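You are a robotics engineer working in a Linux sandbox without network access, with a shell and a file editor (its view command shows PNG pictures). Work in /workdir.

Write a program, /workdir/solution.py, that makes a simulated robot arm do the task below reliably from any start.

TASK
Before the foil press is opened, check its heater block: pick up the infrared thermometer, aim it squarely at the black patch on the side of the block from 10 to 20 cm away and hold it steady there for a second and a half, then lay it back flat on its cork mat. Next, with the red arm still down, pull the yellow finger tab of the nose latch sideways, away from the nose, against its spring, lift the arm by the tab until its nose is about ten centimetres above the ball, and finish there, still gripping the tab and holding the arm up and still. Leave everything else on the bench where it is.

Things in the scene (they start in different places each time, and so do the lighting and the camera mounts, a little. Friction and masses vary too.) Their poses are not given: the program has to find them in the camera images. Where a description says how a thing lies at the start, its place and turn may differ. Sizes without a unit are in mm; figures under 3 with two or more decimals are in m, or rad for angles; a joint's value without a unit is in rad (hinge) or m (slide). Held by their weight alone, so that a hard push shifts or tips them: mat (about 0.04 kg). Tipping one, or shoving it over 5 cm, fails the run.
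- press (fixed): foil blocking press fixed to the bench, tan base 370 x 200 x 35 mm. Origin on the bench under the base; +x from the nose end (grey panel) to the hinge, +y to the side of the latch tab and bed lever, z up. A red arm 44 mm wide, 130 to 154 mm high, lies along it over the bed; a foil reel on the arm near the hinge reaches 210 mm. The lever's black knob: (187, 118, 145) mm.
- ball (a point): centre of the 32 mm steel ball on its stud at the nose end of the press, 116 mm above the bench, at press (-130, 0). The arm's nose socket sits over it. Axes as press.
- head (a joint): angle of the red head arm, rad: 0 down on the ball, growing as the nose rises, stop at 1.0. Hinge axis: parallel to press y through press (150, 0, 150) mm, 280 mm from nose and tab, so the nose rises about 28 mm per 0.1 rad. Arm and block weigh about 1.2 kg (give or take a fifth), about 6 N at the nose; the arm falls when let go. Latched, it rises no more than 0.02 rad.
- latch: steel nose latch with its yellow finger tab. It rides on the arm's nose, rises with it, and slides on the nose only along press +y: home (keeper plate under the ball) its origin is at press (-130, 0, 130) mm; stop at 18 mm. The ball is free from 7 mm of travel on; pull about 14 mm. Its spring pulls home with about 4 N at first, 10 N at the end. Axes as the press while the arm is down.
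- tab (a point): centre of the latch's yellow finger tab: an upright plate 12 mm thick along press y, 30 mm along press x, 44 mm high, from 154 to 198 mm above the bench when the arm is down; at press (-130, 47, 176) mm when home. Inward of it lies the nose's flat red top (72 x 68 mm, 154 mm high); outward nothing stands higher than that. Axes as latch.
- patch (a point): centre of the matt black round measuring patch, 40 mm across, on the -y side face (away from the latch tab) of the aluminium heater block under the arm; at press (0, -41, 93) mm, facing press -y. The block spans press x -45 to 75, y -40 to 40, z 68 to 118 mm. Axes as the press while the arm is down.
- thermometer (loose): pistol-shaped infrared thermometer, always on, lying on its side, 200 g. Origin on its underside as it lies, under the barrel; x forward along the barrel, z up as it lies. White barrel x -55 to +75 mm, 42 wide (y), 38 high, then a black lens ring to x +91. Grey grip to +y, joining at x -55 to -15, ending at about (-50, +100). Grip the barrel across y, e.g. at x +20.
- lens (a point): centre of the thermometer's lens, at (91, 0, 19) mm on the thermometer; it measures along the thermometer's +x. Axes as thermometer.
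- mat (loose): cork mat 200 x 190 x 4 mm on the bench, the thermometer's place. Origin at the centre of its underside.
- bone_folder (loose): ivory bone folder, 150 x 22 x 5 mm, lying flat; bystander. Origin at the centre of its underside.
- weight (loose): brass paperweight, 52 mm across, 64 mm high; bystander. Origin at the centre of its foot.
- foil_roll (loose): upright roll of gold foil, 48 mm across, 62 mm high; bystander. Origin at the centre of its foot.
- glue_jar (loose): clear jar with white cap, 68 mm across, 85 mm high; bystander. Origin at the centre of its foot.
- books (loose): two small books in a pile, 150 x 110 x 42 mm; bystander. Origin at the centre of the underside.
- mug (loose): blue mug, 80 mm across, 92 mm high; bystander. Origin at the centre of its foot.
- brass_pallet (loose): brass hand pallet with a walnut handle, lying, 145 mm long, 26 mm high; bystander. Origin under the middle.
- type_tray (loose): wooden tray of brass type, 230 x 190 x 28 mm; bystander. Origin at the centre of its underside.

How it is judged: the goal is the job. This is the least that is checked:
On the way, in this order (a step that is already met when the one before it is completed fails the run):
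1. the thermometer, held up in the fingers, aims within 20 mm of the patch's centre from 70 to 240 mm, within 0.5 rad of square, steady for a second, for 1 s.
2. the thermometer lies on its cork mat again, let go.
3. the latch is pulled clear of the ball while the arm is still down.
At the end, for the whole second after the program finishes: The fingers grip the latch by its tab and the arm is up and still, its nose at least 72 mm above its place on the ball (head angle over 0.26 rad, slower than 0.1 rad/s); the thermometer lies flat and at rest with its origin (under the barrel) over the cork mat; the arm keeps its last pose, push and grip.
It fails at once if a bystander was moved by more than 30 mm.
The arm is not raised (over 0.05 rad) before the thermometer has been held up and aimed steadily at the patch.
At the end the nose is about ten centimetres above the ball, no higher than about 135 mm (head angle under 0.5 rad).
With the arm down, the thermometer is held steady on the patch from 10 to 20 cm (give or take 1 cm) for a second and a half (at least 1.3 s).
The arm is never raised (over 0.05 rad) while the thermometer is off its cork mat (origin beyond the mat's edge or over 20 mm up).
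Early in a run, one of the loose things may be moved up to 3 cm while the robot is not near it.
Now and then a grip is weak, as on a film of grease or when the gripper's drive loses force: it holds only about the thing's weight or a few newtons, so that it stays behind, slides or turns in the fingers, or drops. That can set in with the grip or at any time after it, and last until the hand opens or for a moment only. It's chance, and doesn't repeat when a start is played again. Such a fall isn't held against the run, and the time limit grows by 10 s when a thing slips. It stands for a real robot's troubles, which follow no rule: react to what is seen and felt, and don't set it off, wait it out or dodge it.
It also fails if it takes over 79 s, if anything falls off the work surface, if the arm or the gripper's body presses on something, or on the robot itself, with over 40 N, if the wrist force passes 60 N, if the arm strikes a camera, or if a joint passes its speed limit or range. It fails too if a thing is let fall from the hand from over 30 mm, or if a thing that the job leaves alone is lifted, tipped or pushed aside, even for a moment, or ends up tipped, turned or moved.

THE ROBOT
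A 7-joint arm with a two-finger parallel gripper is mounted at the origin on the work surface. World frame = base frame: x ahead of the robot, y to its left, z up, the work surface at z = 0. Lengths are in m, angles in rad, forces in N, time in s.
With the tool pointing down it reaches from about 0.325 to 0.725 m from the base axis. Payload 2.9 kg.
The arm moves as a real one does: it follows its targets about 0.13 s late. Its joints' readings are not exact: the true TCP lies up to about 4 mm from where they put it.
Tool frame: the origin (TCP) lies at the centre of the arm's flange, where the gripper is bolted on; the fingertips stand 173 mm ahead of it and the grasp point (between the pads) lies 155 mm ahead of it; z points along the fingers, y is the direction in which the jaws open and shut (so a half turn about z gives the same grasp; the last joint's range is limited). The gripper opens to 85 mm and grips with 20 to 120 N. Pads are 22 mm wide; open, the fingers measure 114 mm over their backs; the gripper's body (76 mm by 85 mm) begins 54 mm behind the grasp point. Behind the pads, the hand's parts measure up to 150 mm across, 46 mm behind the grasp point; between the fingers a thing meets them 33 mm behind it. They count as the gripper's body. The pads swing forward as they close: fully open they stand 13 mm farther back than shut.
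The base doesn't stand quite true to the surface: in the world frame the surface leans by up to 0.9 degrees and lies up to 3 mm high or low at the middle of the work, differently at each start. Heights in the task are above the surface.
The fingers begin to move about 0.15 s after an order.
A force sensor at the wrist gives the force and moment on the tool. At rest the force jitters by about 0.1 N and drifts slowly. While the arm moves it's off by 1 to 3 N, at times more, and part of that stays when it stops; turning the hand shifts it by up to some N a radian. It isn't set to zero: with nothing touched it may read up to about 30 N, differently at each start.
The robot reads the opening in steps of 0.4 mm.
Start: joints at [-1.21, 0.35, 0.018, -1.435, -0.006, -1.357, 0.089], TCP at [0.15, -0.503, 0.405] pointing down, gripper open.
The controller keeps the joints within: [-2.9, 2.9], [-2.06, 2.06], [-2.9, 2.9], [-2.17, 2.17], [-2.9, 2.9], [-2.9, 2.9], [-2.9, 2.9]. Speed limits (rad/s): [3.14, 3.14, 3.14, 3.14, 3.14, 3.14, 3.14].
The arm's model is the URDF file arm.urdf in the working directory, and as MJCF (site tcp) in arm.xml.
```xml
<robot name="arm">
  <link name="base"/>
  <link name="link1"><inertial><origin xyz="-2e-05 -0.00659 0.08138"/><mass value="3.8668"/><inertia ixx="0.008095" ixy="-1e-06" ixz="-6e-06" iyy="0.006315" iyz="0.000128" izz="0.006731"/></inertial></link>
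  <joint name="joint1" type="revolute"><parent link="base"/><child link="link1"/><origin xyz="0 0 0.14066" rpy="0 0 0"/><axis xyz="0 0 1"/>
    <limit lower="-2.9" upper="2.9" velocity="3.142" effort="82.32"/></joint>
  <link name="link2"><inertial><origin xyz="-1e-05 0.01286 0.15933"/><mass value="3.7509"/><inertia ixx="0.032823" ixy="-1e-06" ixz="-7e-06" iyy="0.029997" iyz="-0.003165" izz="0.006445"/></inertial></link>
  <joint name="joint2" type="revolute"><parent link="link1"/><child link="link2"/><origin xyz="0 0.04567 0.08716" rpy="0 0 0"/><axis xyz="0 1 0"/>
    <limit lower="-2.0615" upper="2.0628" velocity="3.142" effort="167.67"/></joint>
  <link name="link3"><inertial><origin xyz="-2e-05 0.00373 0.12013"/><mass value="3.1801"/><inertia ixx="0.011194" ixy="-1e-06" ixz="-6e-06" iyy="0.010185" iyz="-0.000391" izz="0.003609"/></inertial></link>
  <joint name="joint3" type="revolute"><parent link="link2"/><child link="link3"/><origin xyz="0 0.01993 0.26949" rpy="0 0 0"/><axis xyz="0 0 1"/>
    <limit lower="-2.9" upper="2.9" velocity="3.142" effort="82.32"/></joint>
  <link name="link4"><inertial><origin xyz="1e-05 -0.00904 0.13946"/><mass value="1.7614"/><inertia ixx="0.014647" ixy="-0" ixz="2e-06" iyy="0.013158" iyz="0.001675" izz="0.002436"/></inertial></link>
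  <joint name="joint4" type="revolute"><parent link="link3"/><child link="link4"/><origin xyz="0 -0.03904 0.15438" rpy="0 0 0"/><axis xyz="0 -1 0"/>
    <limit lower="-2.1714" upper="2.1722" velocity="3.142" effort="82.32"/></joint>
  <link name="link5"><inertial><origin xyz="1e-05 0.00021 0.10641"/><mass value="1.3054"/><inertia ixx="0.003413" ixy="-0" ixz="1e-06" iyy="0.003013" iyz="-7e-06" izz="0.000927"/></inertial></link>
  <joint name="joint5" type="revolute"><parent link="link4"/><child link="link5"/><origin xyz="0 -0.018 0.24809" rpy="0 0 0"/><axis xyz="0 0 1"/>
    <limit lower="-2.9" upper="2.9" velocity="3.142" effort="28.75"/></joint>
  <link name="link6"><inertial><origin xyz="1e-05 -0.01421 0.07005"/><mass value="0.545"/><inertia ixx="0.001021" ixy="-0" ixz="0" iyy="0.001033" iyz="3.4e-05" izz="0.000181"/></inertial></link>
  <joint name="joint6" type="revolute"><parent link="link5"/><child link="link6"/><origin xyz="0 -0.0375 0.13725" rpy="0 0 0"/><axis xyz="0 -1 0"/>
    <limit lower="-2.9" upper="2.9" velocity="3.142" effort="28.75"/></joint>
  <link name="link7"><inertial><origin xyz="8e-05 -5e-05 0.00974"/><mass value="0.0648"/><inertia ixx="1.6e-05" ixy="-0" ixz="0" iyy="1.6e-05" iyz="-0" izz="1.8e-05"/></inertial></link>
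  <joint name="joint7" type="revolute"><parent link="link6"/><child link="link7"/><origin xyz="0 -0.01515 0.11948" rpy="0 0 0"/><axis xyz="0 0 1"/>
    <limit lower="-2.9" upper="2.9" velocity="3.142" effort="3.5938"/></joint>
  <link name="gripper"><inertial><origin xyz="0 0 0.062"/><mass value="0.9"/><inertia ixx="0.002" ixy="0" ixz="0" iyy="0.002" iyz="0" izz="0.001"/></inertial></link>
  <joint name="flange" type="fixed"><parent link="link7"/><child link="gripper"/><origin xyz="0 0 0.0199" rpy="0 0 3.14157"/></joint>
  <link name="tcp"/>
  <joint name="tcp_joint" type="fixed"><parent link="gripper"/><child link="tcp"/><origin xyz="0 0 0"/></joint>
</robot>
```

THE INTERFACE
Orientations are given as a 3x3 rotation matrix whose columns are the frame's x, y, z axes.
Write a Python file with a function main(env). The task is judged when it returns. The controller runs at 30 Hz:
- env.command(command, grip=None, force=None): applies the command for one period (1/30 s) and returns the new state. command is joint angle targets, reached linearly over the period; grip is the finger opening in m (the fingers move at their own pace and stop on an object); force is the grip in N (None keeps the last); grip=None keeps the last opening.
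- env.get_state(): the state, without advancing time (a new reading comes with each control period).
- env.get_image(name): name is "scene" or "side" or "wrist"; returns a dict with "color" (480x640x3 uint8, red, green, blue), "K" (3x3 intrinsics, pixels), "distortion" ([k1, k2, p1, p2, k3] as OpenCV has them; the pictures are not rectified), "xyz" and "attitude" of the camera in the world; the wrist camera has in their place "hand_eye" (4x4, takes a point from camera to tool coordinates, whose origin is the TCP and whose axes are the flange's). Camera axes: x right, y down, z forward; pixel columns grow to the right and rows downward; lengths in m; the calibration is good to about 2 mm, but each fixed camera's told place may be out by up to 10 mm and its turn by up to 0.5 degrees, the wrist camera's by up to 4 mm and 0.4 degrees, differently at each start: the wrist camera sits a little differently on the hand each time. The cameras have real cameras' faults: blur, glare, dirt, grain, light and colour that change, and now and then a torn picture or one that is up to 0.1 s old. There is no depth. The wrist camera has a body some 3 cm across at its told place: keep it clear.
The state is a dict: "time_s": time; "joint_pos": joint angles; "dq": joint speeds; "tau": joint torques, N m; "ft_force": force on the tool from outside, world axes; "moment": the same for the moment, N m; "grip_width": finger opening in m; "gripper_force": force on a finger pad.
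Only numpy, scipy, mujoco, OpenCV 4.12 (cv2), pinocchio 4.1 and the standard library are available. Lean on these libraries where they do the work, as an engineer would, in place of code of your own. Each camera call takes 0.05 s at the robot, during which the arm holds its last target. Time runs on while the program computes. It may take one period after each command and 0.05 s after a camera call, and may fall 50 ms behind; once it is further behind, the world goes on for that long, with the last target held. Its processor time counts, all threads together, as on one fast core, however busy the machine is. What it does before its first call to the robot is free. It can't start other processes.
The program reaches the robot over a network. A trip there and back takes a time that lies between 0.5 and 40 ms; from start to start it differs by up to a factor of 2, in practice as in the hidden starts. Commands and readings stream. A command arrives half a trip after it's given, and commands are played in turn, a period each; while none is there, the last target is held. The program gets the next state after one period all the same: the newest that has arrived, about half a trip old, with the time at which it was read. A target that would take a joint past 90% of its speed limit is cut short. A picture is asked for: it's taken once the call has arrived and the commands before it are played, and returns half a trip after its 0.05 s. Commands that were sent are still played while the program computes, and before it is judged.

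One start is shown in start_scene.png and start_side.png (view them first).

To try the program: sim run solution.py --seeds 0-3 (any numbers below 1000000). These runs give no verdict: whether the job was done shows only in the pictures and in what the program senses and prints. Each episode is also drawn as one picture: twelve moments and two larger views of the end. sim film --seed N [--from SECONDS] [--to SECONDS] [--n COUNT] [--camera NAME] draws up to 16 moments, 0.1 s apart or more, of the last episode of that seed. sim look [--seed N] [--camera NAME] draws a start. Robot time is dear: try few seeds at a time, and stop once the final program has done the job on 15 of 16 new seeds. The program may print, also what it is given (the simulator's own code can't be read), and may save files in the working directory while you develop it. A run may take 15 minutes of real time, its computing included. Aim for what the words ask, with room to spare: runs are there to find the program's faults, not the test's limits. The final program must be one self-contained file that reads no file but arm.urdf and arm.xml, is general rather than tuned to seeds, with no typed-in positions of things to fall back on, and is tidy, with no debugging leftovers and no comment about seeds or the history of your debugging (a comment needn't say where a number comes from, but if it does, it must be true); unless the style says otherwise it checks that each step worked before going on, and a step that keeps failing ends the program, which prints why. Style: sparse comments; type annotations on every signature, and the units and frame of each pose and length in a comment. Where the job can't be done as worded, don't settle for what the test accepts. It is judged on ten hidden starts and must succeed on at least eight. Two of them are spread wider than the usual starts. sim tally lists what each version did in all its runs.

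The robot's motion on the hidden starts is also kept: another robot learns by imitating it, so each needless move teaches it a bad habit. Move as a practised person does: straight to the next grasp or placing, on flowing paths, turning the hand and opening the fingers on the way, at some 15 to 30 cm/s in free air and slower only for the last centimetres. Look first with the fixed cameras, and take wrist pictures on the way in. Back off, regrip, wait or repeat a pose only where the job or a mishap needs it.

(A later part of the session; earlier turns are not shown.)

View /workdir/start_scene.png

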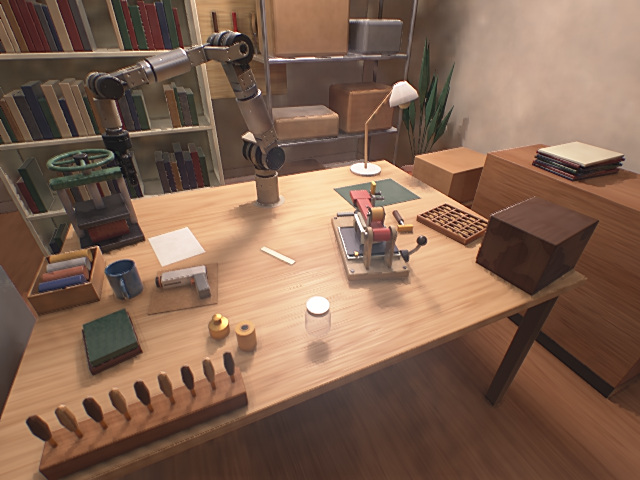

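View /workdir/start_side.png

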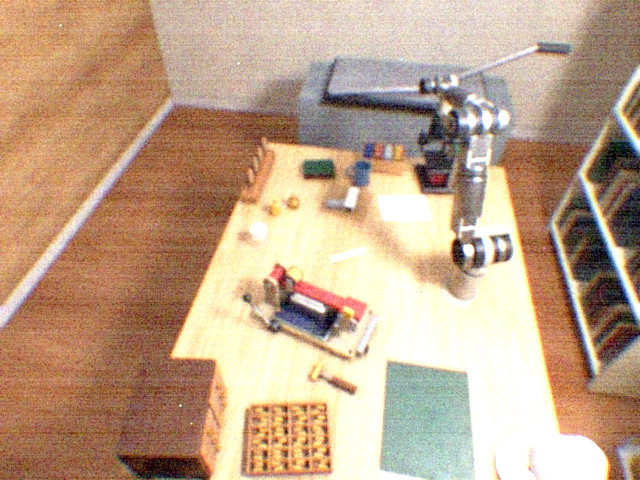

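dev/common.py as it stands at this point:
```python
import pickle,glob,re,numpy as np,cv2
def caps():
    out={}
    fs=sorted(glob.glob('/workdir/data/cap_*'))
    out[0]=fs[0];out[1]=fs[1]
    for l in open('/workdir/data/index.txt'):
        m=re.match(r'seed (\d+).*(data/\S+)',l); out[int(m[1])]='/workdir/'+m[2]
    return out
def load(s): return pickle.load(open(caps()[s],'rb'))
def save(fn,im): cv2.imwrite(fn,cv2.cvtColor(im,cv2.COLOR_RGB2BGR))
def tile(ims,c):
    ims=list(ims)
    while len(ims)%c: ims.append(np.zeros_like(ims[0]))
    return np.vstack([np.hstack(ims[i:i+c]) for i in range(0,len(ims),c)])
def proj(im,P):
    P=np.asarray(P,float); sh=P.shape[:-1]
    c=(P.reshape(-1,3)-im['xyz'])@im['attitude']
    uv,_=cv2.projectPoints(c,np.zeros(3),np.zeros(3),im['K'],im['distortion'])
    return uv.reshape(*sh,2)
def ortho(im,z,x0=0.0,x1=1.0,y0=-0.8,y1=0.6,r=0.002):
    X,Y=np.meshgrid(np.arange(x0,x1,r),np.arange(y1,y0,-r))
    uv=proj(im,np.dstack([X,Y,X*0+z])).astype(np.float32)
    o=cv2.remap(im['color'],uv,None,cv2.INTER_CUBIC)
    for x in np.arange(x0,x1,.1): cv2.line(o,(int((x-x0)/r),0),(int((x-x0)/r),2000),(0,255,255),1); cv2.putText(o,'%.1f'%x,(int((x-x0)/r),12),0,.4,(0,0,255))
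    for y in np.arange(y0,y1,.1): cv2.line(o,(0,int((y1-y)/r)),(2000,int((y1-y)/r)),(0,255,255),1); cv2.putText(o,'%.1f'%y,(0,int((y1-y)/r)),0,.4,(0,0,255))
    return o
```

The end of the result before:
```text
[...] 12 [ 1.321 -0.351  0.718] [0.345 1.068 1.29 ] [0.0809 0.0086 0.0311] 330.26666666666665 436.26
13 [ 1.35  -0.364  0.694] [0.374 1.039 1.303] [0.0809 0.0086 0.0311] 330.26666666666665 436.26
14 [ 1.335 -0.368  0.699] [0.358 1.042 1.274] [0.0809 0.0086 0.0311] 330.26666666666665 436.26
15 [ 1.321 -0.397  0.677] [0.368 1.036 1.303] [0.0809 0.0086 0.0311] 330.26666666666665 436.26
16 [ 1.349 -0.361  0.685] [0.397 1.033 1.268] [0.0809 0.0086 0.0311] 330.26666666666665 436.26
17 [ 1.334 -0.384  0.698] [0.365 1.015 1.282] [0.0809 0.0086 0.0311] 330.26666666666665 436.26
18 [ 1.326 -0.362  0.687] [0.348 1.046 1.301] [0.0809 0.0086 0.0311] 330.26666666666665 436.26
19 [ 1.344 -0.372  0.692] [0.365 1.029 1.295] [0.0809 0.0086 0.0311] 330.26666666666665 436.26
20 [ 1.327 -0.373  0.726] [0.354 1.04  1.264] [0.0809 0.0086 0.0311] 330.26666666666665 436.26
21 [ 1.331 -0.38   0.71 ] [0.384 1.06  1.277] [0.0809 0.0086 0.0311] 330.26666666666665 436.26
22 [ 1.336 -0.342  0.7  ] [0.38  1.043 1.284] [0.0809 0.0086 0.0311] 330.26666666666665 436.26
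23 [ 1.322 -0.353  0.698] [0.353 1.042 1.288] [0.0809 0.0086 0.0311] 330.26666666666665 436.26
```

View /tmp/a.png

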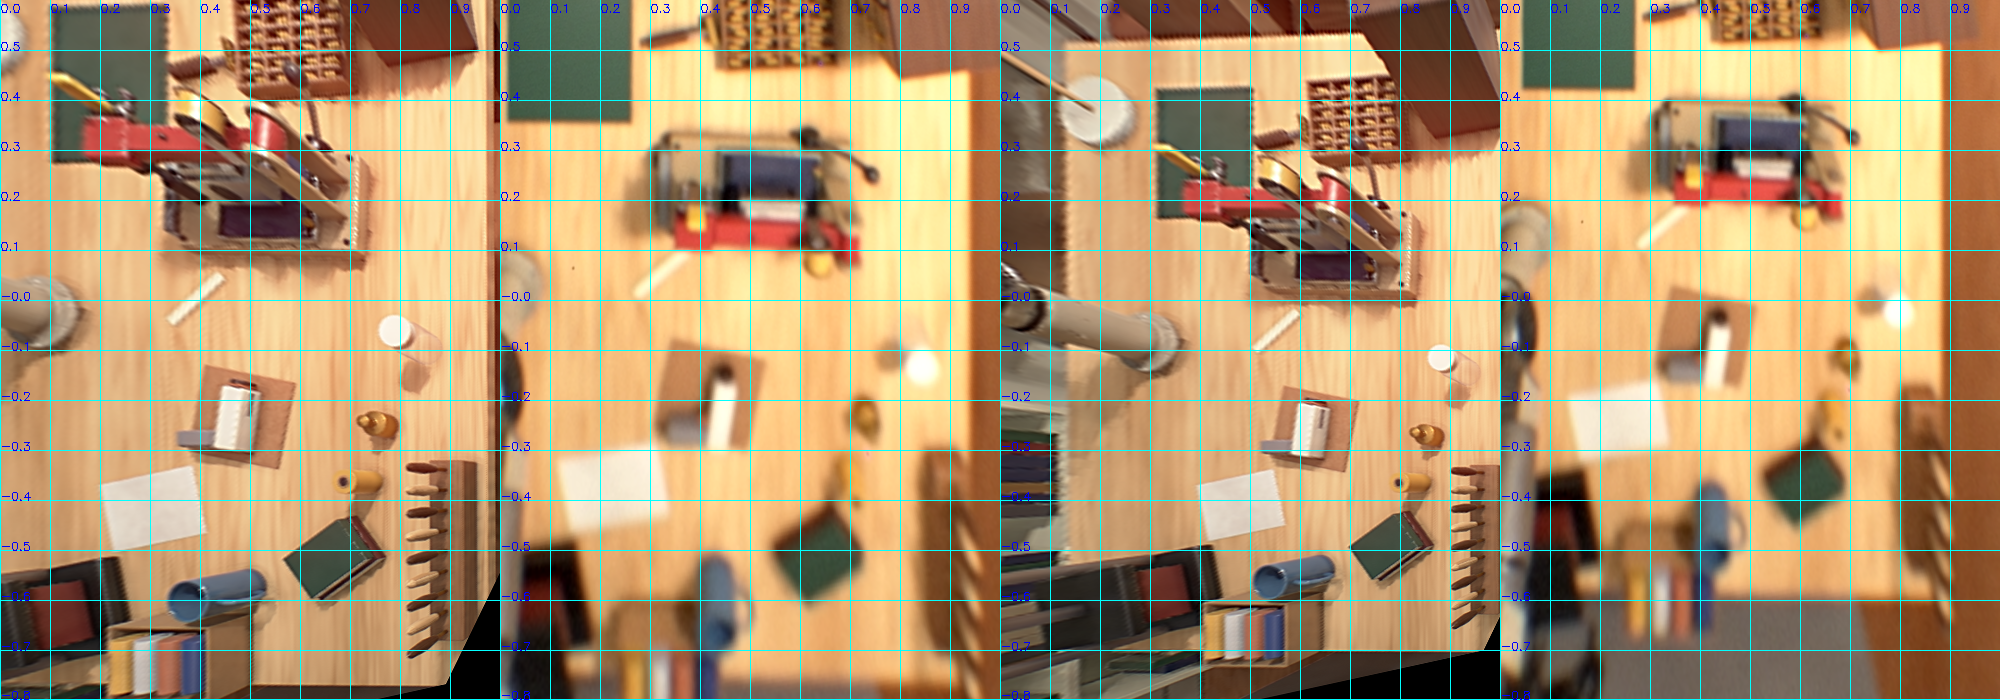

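```bash
cd /workdir; cat > dev/survey.py <<'E'
import pickle, numpy as np, pinocchio as pin
from scipy.spatial.transform import Rotation as Ro, Slerp
m=pin.buildModelFromUrdf('arm.urdf');D=m.createData();F=m.getFrameId('tcp')
def fk(q):
    pin.framesForwardKinematics(m,D,q);return D.oMf[F].homogeneous.copy()
def ik(T,q):
    q=q.copy()
    for i in range(6):
        C=fk(q);e=np.r_[T[:3,3]-C[:3,3],pin.log3(T[:3,:3]@C[:3,:3].T)]
        J=pin.computeFrameJacobian(m,D,q,F,pin.LOCAL_WORLD_ALIGNED)
        A=J.T@np.linalg.inv(J@J.T+1e-5*np.eye(6));n=np.zeros(7);n[2]=-.05*q[2]
        q+=A@e+(np.eye(7)-A@J)@n
    return q
def down(x,y,z,yaw,rx=0,ry=0):
    T=np.eye(4);T[:3,:3]=(Ro.from_rotvec([rx,ry,0])*Ro.from_euler('z',yaw)*Ro.from_euler('x',np.pi)).as_matrix();T[:3,3]=np.array([x,y,z])-.155*T[:3,2];return T
def main(env):
    S={'q':env.get_state()['joint_pos'].copy()};log=[];ims=[]
    def cmd(q,**k):
        s=env.command(q,**k);log.append((q.copy(),s));S['q']=q;return s
    def go(T,dur,snap=True,mid=False,**k):
        A=fk(S['q']);sl=Slerp([0,1],Ro.from_matrix([A[:3,:3],T[:3,:3]]));n=int(dur*30)
        for i in range(1,n+1):
            u=i/n;u=u**3*(10-15*u+6*u*u);P=np.eye(4);P[:3,:3]=sl(u).as_matrix();P[:3,3]=A[:3,3]*(1-u)+T[:3,3]*u
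            cmd(ik(P,S['q']),**k)
            if mid and i in(n//3,n//2,2*n//3): shot('wrist',True)
        for i in range(10):cmd(S['q'])
        if snap:shot('wrist')
    def shot(n,mv=False):
        s0=env.get_state();im=env.get_image(n);s=env.get_state();im['name']=n;im['s0']=s0;im['s']=s;im['mv']=mv;im['k']=len(log);im['T']=fk(s['joint_pos']);ims.append(im)
    for n in('scene','side'):shot(n)
    go(down(.45,-.23,.20,-1.65),2)
    go(down(.45,-.23,.10,-1.65),1,mid=True)
    go(down(.40,-.23,.12,-1.65,0,-.6),1.2)
    go(down(.45,-.15,.14,0,-.5,0),1.8)
    go(down(.50,-.02,.25,0,.7,0),1.8)
    go(down(.55,.02,.22,0,.9,0),1)
    go(down(.45,.10,.33,0,.3,0),1.5)
    go(down(.55,.22,.36,0),1.2)
    go(down(.65,.22,.30,0),1.2)
    go(down(.55,.36,.30,0,-.6,0),1.8)
    go(down(.42,.34,.27,0,-.6,0),1.2)
    go(down(.38,.262,.33,0),1.5)
    go(down(.38,.262,.27,0),1,mid=True,grip=.05)
    go(down(.38,.262,.235,0),.8)
    go(down(.33,.22,.28,0,0,-.6),1.5,grip=.012)
    go(down(.33,.22,.28,0,0,-.6),.3,grip=.042)
    pickle.dump((ims,log),open('data/survey.pkl','wb'))
E
sim run dev/survey.py --seeds 3; cd dev; python -c "
from common import *
ims,log=pickle.load(open('../data/survey.pkl','rb'))
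W=[i for i in ims if i['name']=='wrist' and not i['mv']]
save('/tmp/a.png',tile([i['color'] for i in W[:9]],3))
save('/tmp/b.png',tile([i['color'] for i in W[9:]],3))
for i in ims: print(i['name'],i['mv'],i['s0']['time_s'],i['s']['time_s'],log[min(i['k'],len(log)-1)][1]['time_s'])
"
```

View /tmp/a.png

View /tmp/b.png

```text
seed 3: stopped at 21.28 s: the arm or the gripper's body pressed on something with over 40 N (21.28 s)
  peaks (forces smoothed over 0.04 s; joint_speed as a share of its limit): {'wrist_N': 46.76, 'joint_speed': 0.88}
seed 3 drawn, picture: /workdir/pics/film_25_3.png
1 run
Traceback (most recent call last):
  File "<string>", line 3, in <module>
    ims,log=pickle.load(open('../data/survey.pkl','rb'))
                        ~~~~^^^^^^^^^^^^^^^^^^^^^^^^^^^
FileNotFoundError: [Errno 2] No such file or directory: '../data/survey.pkl'
```

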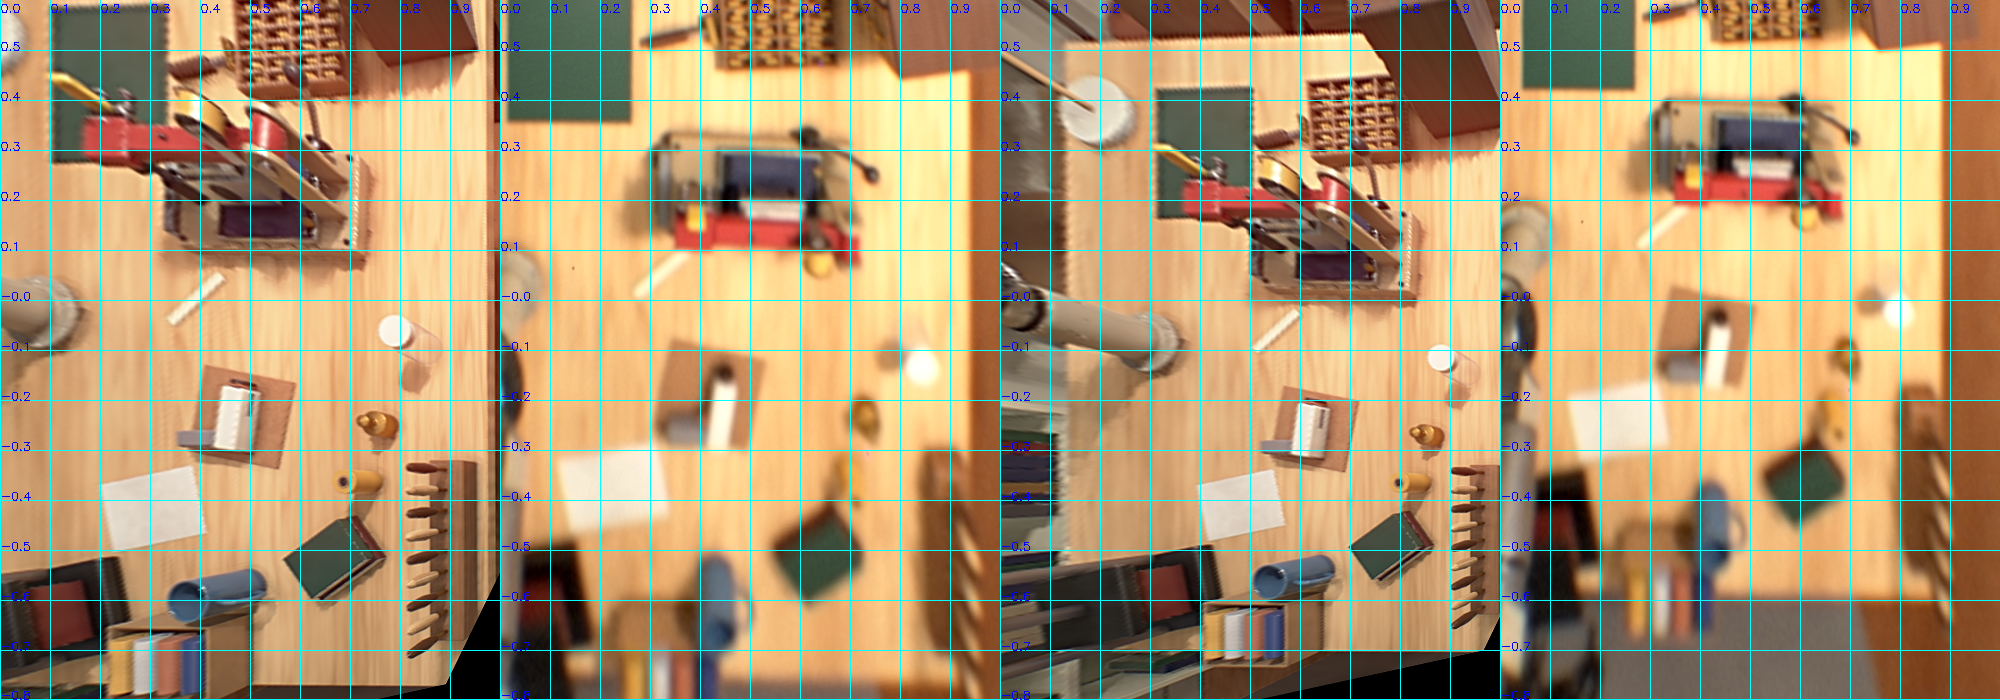

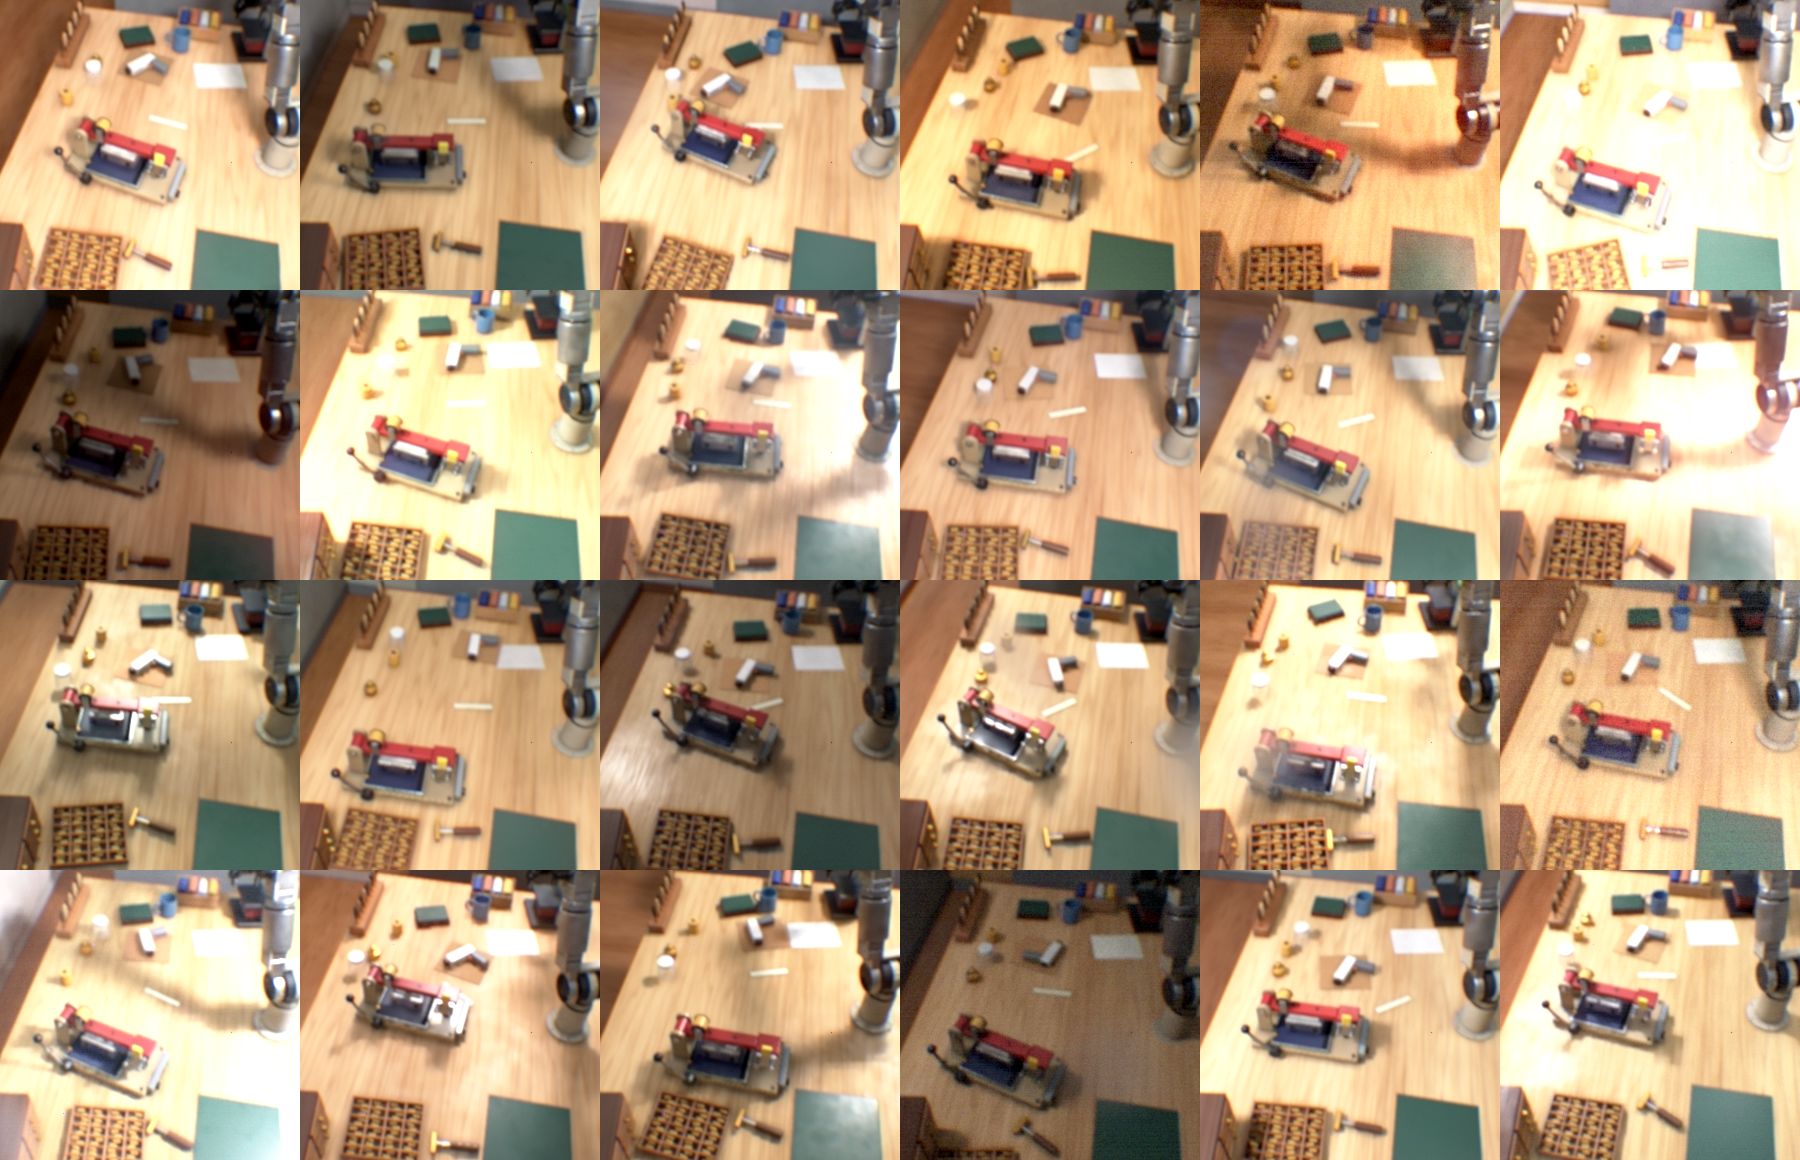

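View /workdir/pics/film_25_3.png

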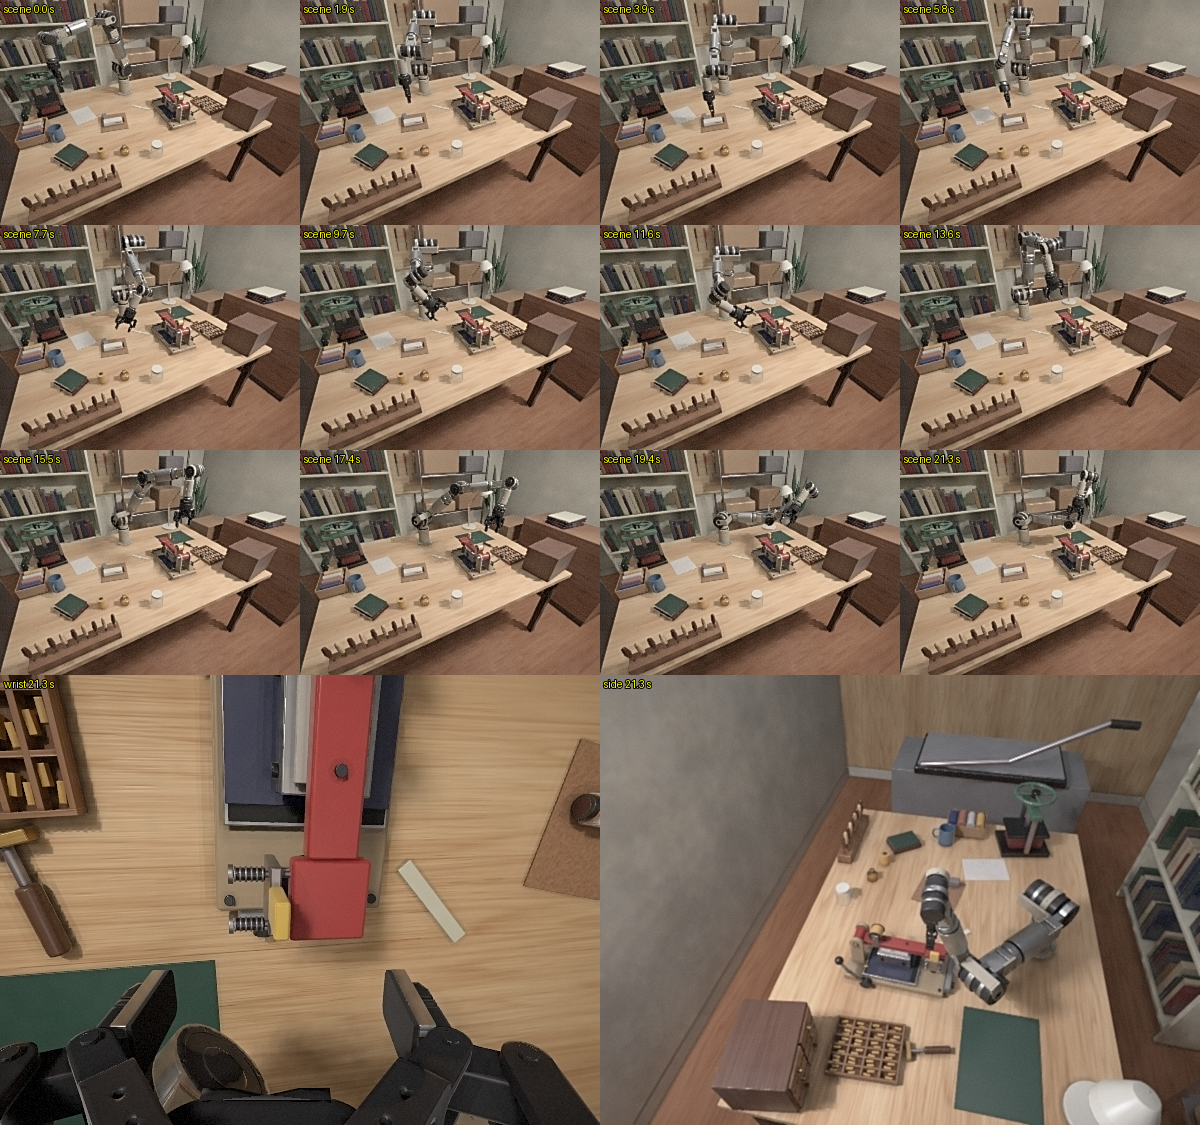

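```bash
cd /workdir; python - <<'E'
s=open('dev/survey.py').read()
s=s.replace("    go(down(.65,.22,.30,0),1.2)\n    go(down(.55,.36,.30,0,-.6,0),1.8)\n    go(down(.42,.34,.27,0,-.6,0),1.2)\n","    go(down(.60,.22,.28,0),1.2)\n    go(down(.47,.33,.27,0,-.5,0),1.8)\n    go(down(.36,.33,.25,0,-.6,0),1.2)\n")
s=s.replace("down(.55,.22,.36,0)","down(.50,.22,.33,0)")
s=s.replace("    go(down(.33,.22,.28,0,0,-.6),1.5,grip=.012)\n    go(down(.33,.22,.28,0,0,-.6),.3,grip=.042)\n","    go(down(.38,.24,.30,0,0,-.3),1.5,grip=.012)\n    go(down(.38,.24,.30,0,0,-.3),.3,grip=.042)\n")
s=s.replace("def main(env):\n","def main(env):\n    try: run(env)\n    finally: pickle.dump((ims,log),open('data/survey.pkl','wb'))\nlog=[];ims=[]\ndef run(env):\n").replace(";log=[];ims=[]\n    def cmd","\n    def cmd").replace("\n    pickle.dump((ims,log),open('data/survey.pkl','wb'))","")
open('dev/survey.py','w').write(s)
import sys;sys.path.insert(0,'dev')
import survey,numpy as np
class E:
    q=np.array([-1.21, 0.35, 0.018, -1.435, -0.006, -1.357, 0.089]);mx=0
    def get_state(s):return {'joint_pos':s.q}
    def command(s,q,**k): s.mx=max(s.mx,abs(q-s.q).max()*30);s.q=q;return s.get_state()
    def get_image(s,n):print(s.q.round(2),round(s.mx,2));s.mx=0;return {}
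survey.run(E())
E
```

```text
[-1.21  0.35  0.02 -1.44 -0.01 -1.36  0.09] 0
[-1.21  0.35  0.02 -1.44 -0.01 -1.36  0.09] 0
[-0.39  0.34  0.01 -1.58 -0.   -1.22  1.27] 1.16
[-0.39  0.36 -0.   -1.61  0.   -1.17  1.26] 0.34
[-0.38  0.39 -0.   -1.66  0.   -1.1   1.26] 0.45
[-0.38  0.42 -0.   -1.69  0.   -1.03  1.26] 0.45
[-0.38  0.45 -0.   -1.71  0.   -0.98  1.26] 0.33
[-0.71  0.15  0.02 -2.15  0.82 -0.51  0.29] 1.87
[ 0.05  0.33  0.01 -1.96 -0.62 -0.98  0.44] 1.75
[-0.34  0.44  0.01 -1.41  0.65 -1.56 -0.43] 1.37
[-0.33  0.61  0.01 -1.33  0.83 -1.58 -0.48] 0.32
[ 0.12  0.15  0.   -1.47  0.3  -1.48  0.1 ] 0.81
[ 0.49  0.38  0.01 -1.18 -0.   -1.58  0.5 ] 0.66
[ 0.42  0.64  0.   -0.92 -0.   -1.59  0.42] 0.4
[ 0.85  0.72  0.   -0.95 -0.34 -1.85  0.82] 0.45
[ 1.01  0.59 -0.   -1.25 -0.31 -1.81  1.01] 0.48
[ 0.7   0.18 -0.01 -1.45  0.   -1.52  0.7 ] 0.53
[ 0.7   0.18 -0.   -1.48  0.   -1.48  0.7 ] 0.22
[ 0.7   0.18 -0.   -1.52  0.   -1.44  0.7 ] 0.29
[ 0.7   0.19 -0.   -1.56  0.   -1.4   0.7 ] 0.29
[ 0.7   0.2  -0.   -1.58  0.   -1.36  0.7 ] 0.21
[ 0.7   0.22 -0.   -1.65  0.   -1.27  0.7 ] 0.21
[ 0.8  -0.01  0.   -1.79 -0.23 -1.15  0.87] 0.3
[ 0.8  -0.01  0.   -1.79 -0.23 -1.15  0.87] 0.0
```

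```bash
cd /workdir; sed -i 's/down(.40,-.23,.12,-1.65,0,-.6)/down(.43,-.23,.13,-1.65,0,-.4)/' dev/survey.py; sim run dev/survey.py --seeds 3; cd dev; python -c "
from common import *
ims,log=pickle.load(open('../data/survey.pkl','rb'))
W=[i for i in ims if i['name']=='wrist' and not i['mv']]
save('/tmp/a.png',tile([i['color'] for i in W[:9]],3))
save('/tmp/b.png',tile([i['color'] for i in W[9:]],3))
for i in ims: print(i['name'],i['mv'],i['s0']['time_s'],i['s']['time_s'],log[min(i['k'],len(log)-1)][1]['time_s'])
"
```

View /tmp/a.png

View /tmp/b.png

```text
seed 3: ran (28.76 s, 0.05 s of it while the program computed)
  peaks (forces smoothed over 0.04 s; joint_speed as a share of its limit): {'wrist_N': 2.81, 'joint_speed': 0.43}
seed 3 drawn, picture: /workdir/pics/film_26_3.png
1 run
scene False 0.0 0.05 0.1417
side False 0.05 0.1083 0.1417
wrist False 2.4417 2.4917 2.525
wrist True 2.825 2.875 2.9083
wrist True 3.0417 3.1 3.1333
wrist True 3.2667 3.3167 3.35
wrist False 3.9833 4.0417 4.075
wrist False 5.575 5.625 5.6583
wrist False 7.7583 7.8083 7.8417
wrist False 9.9417 10.0 10.0333
wrist False 11.3333 11.3833 11.4167
wrist False 13.2167 13.2667 13.3
wrist False 14.8 14.8583 14.8917
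wrist False 16.3917 16.4417 16.475
wrist False 18.575 18.625 18.6583
wrist False 20.1583 20.2167 20.25
wrist False 22.05 22.1 22.1333
wrist True 22.4333 22.4917 22.525
wrist True 22.6583 22.7083 22.7417
wrist True 22.875 22.925 22.9583
wrist False 23.5917 23.65 23.6833
wrist False 24.7833 24.8333 24.8667
wrist False 26.6667 26.7167 26.75
wrist False 27.35 27.4083 27.35
```

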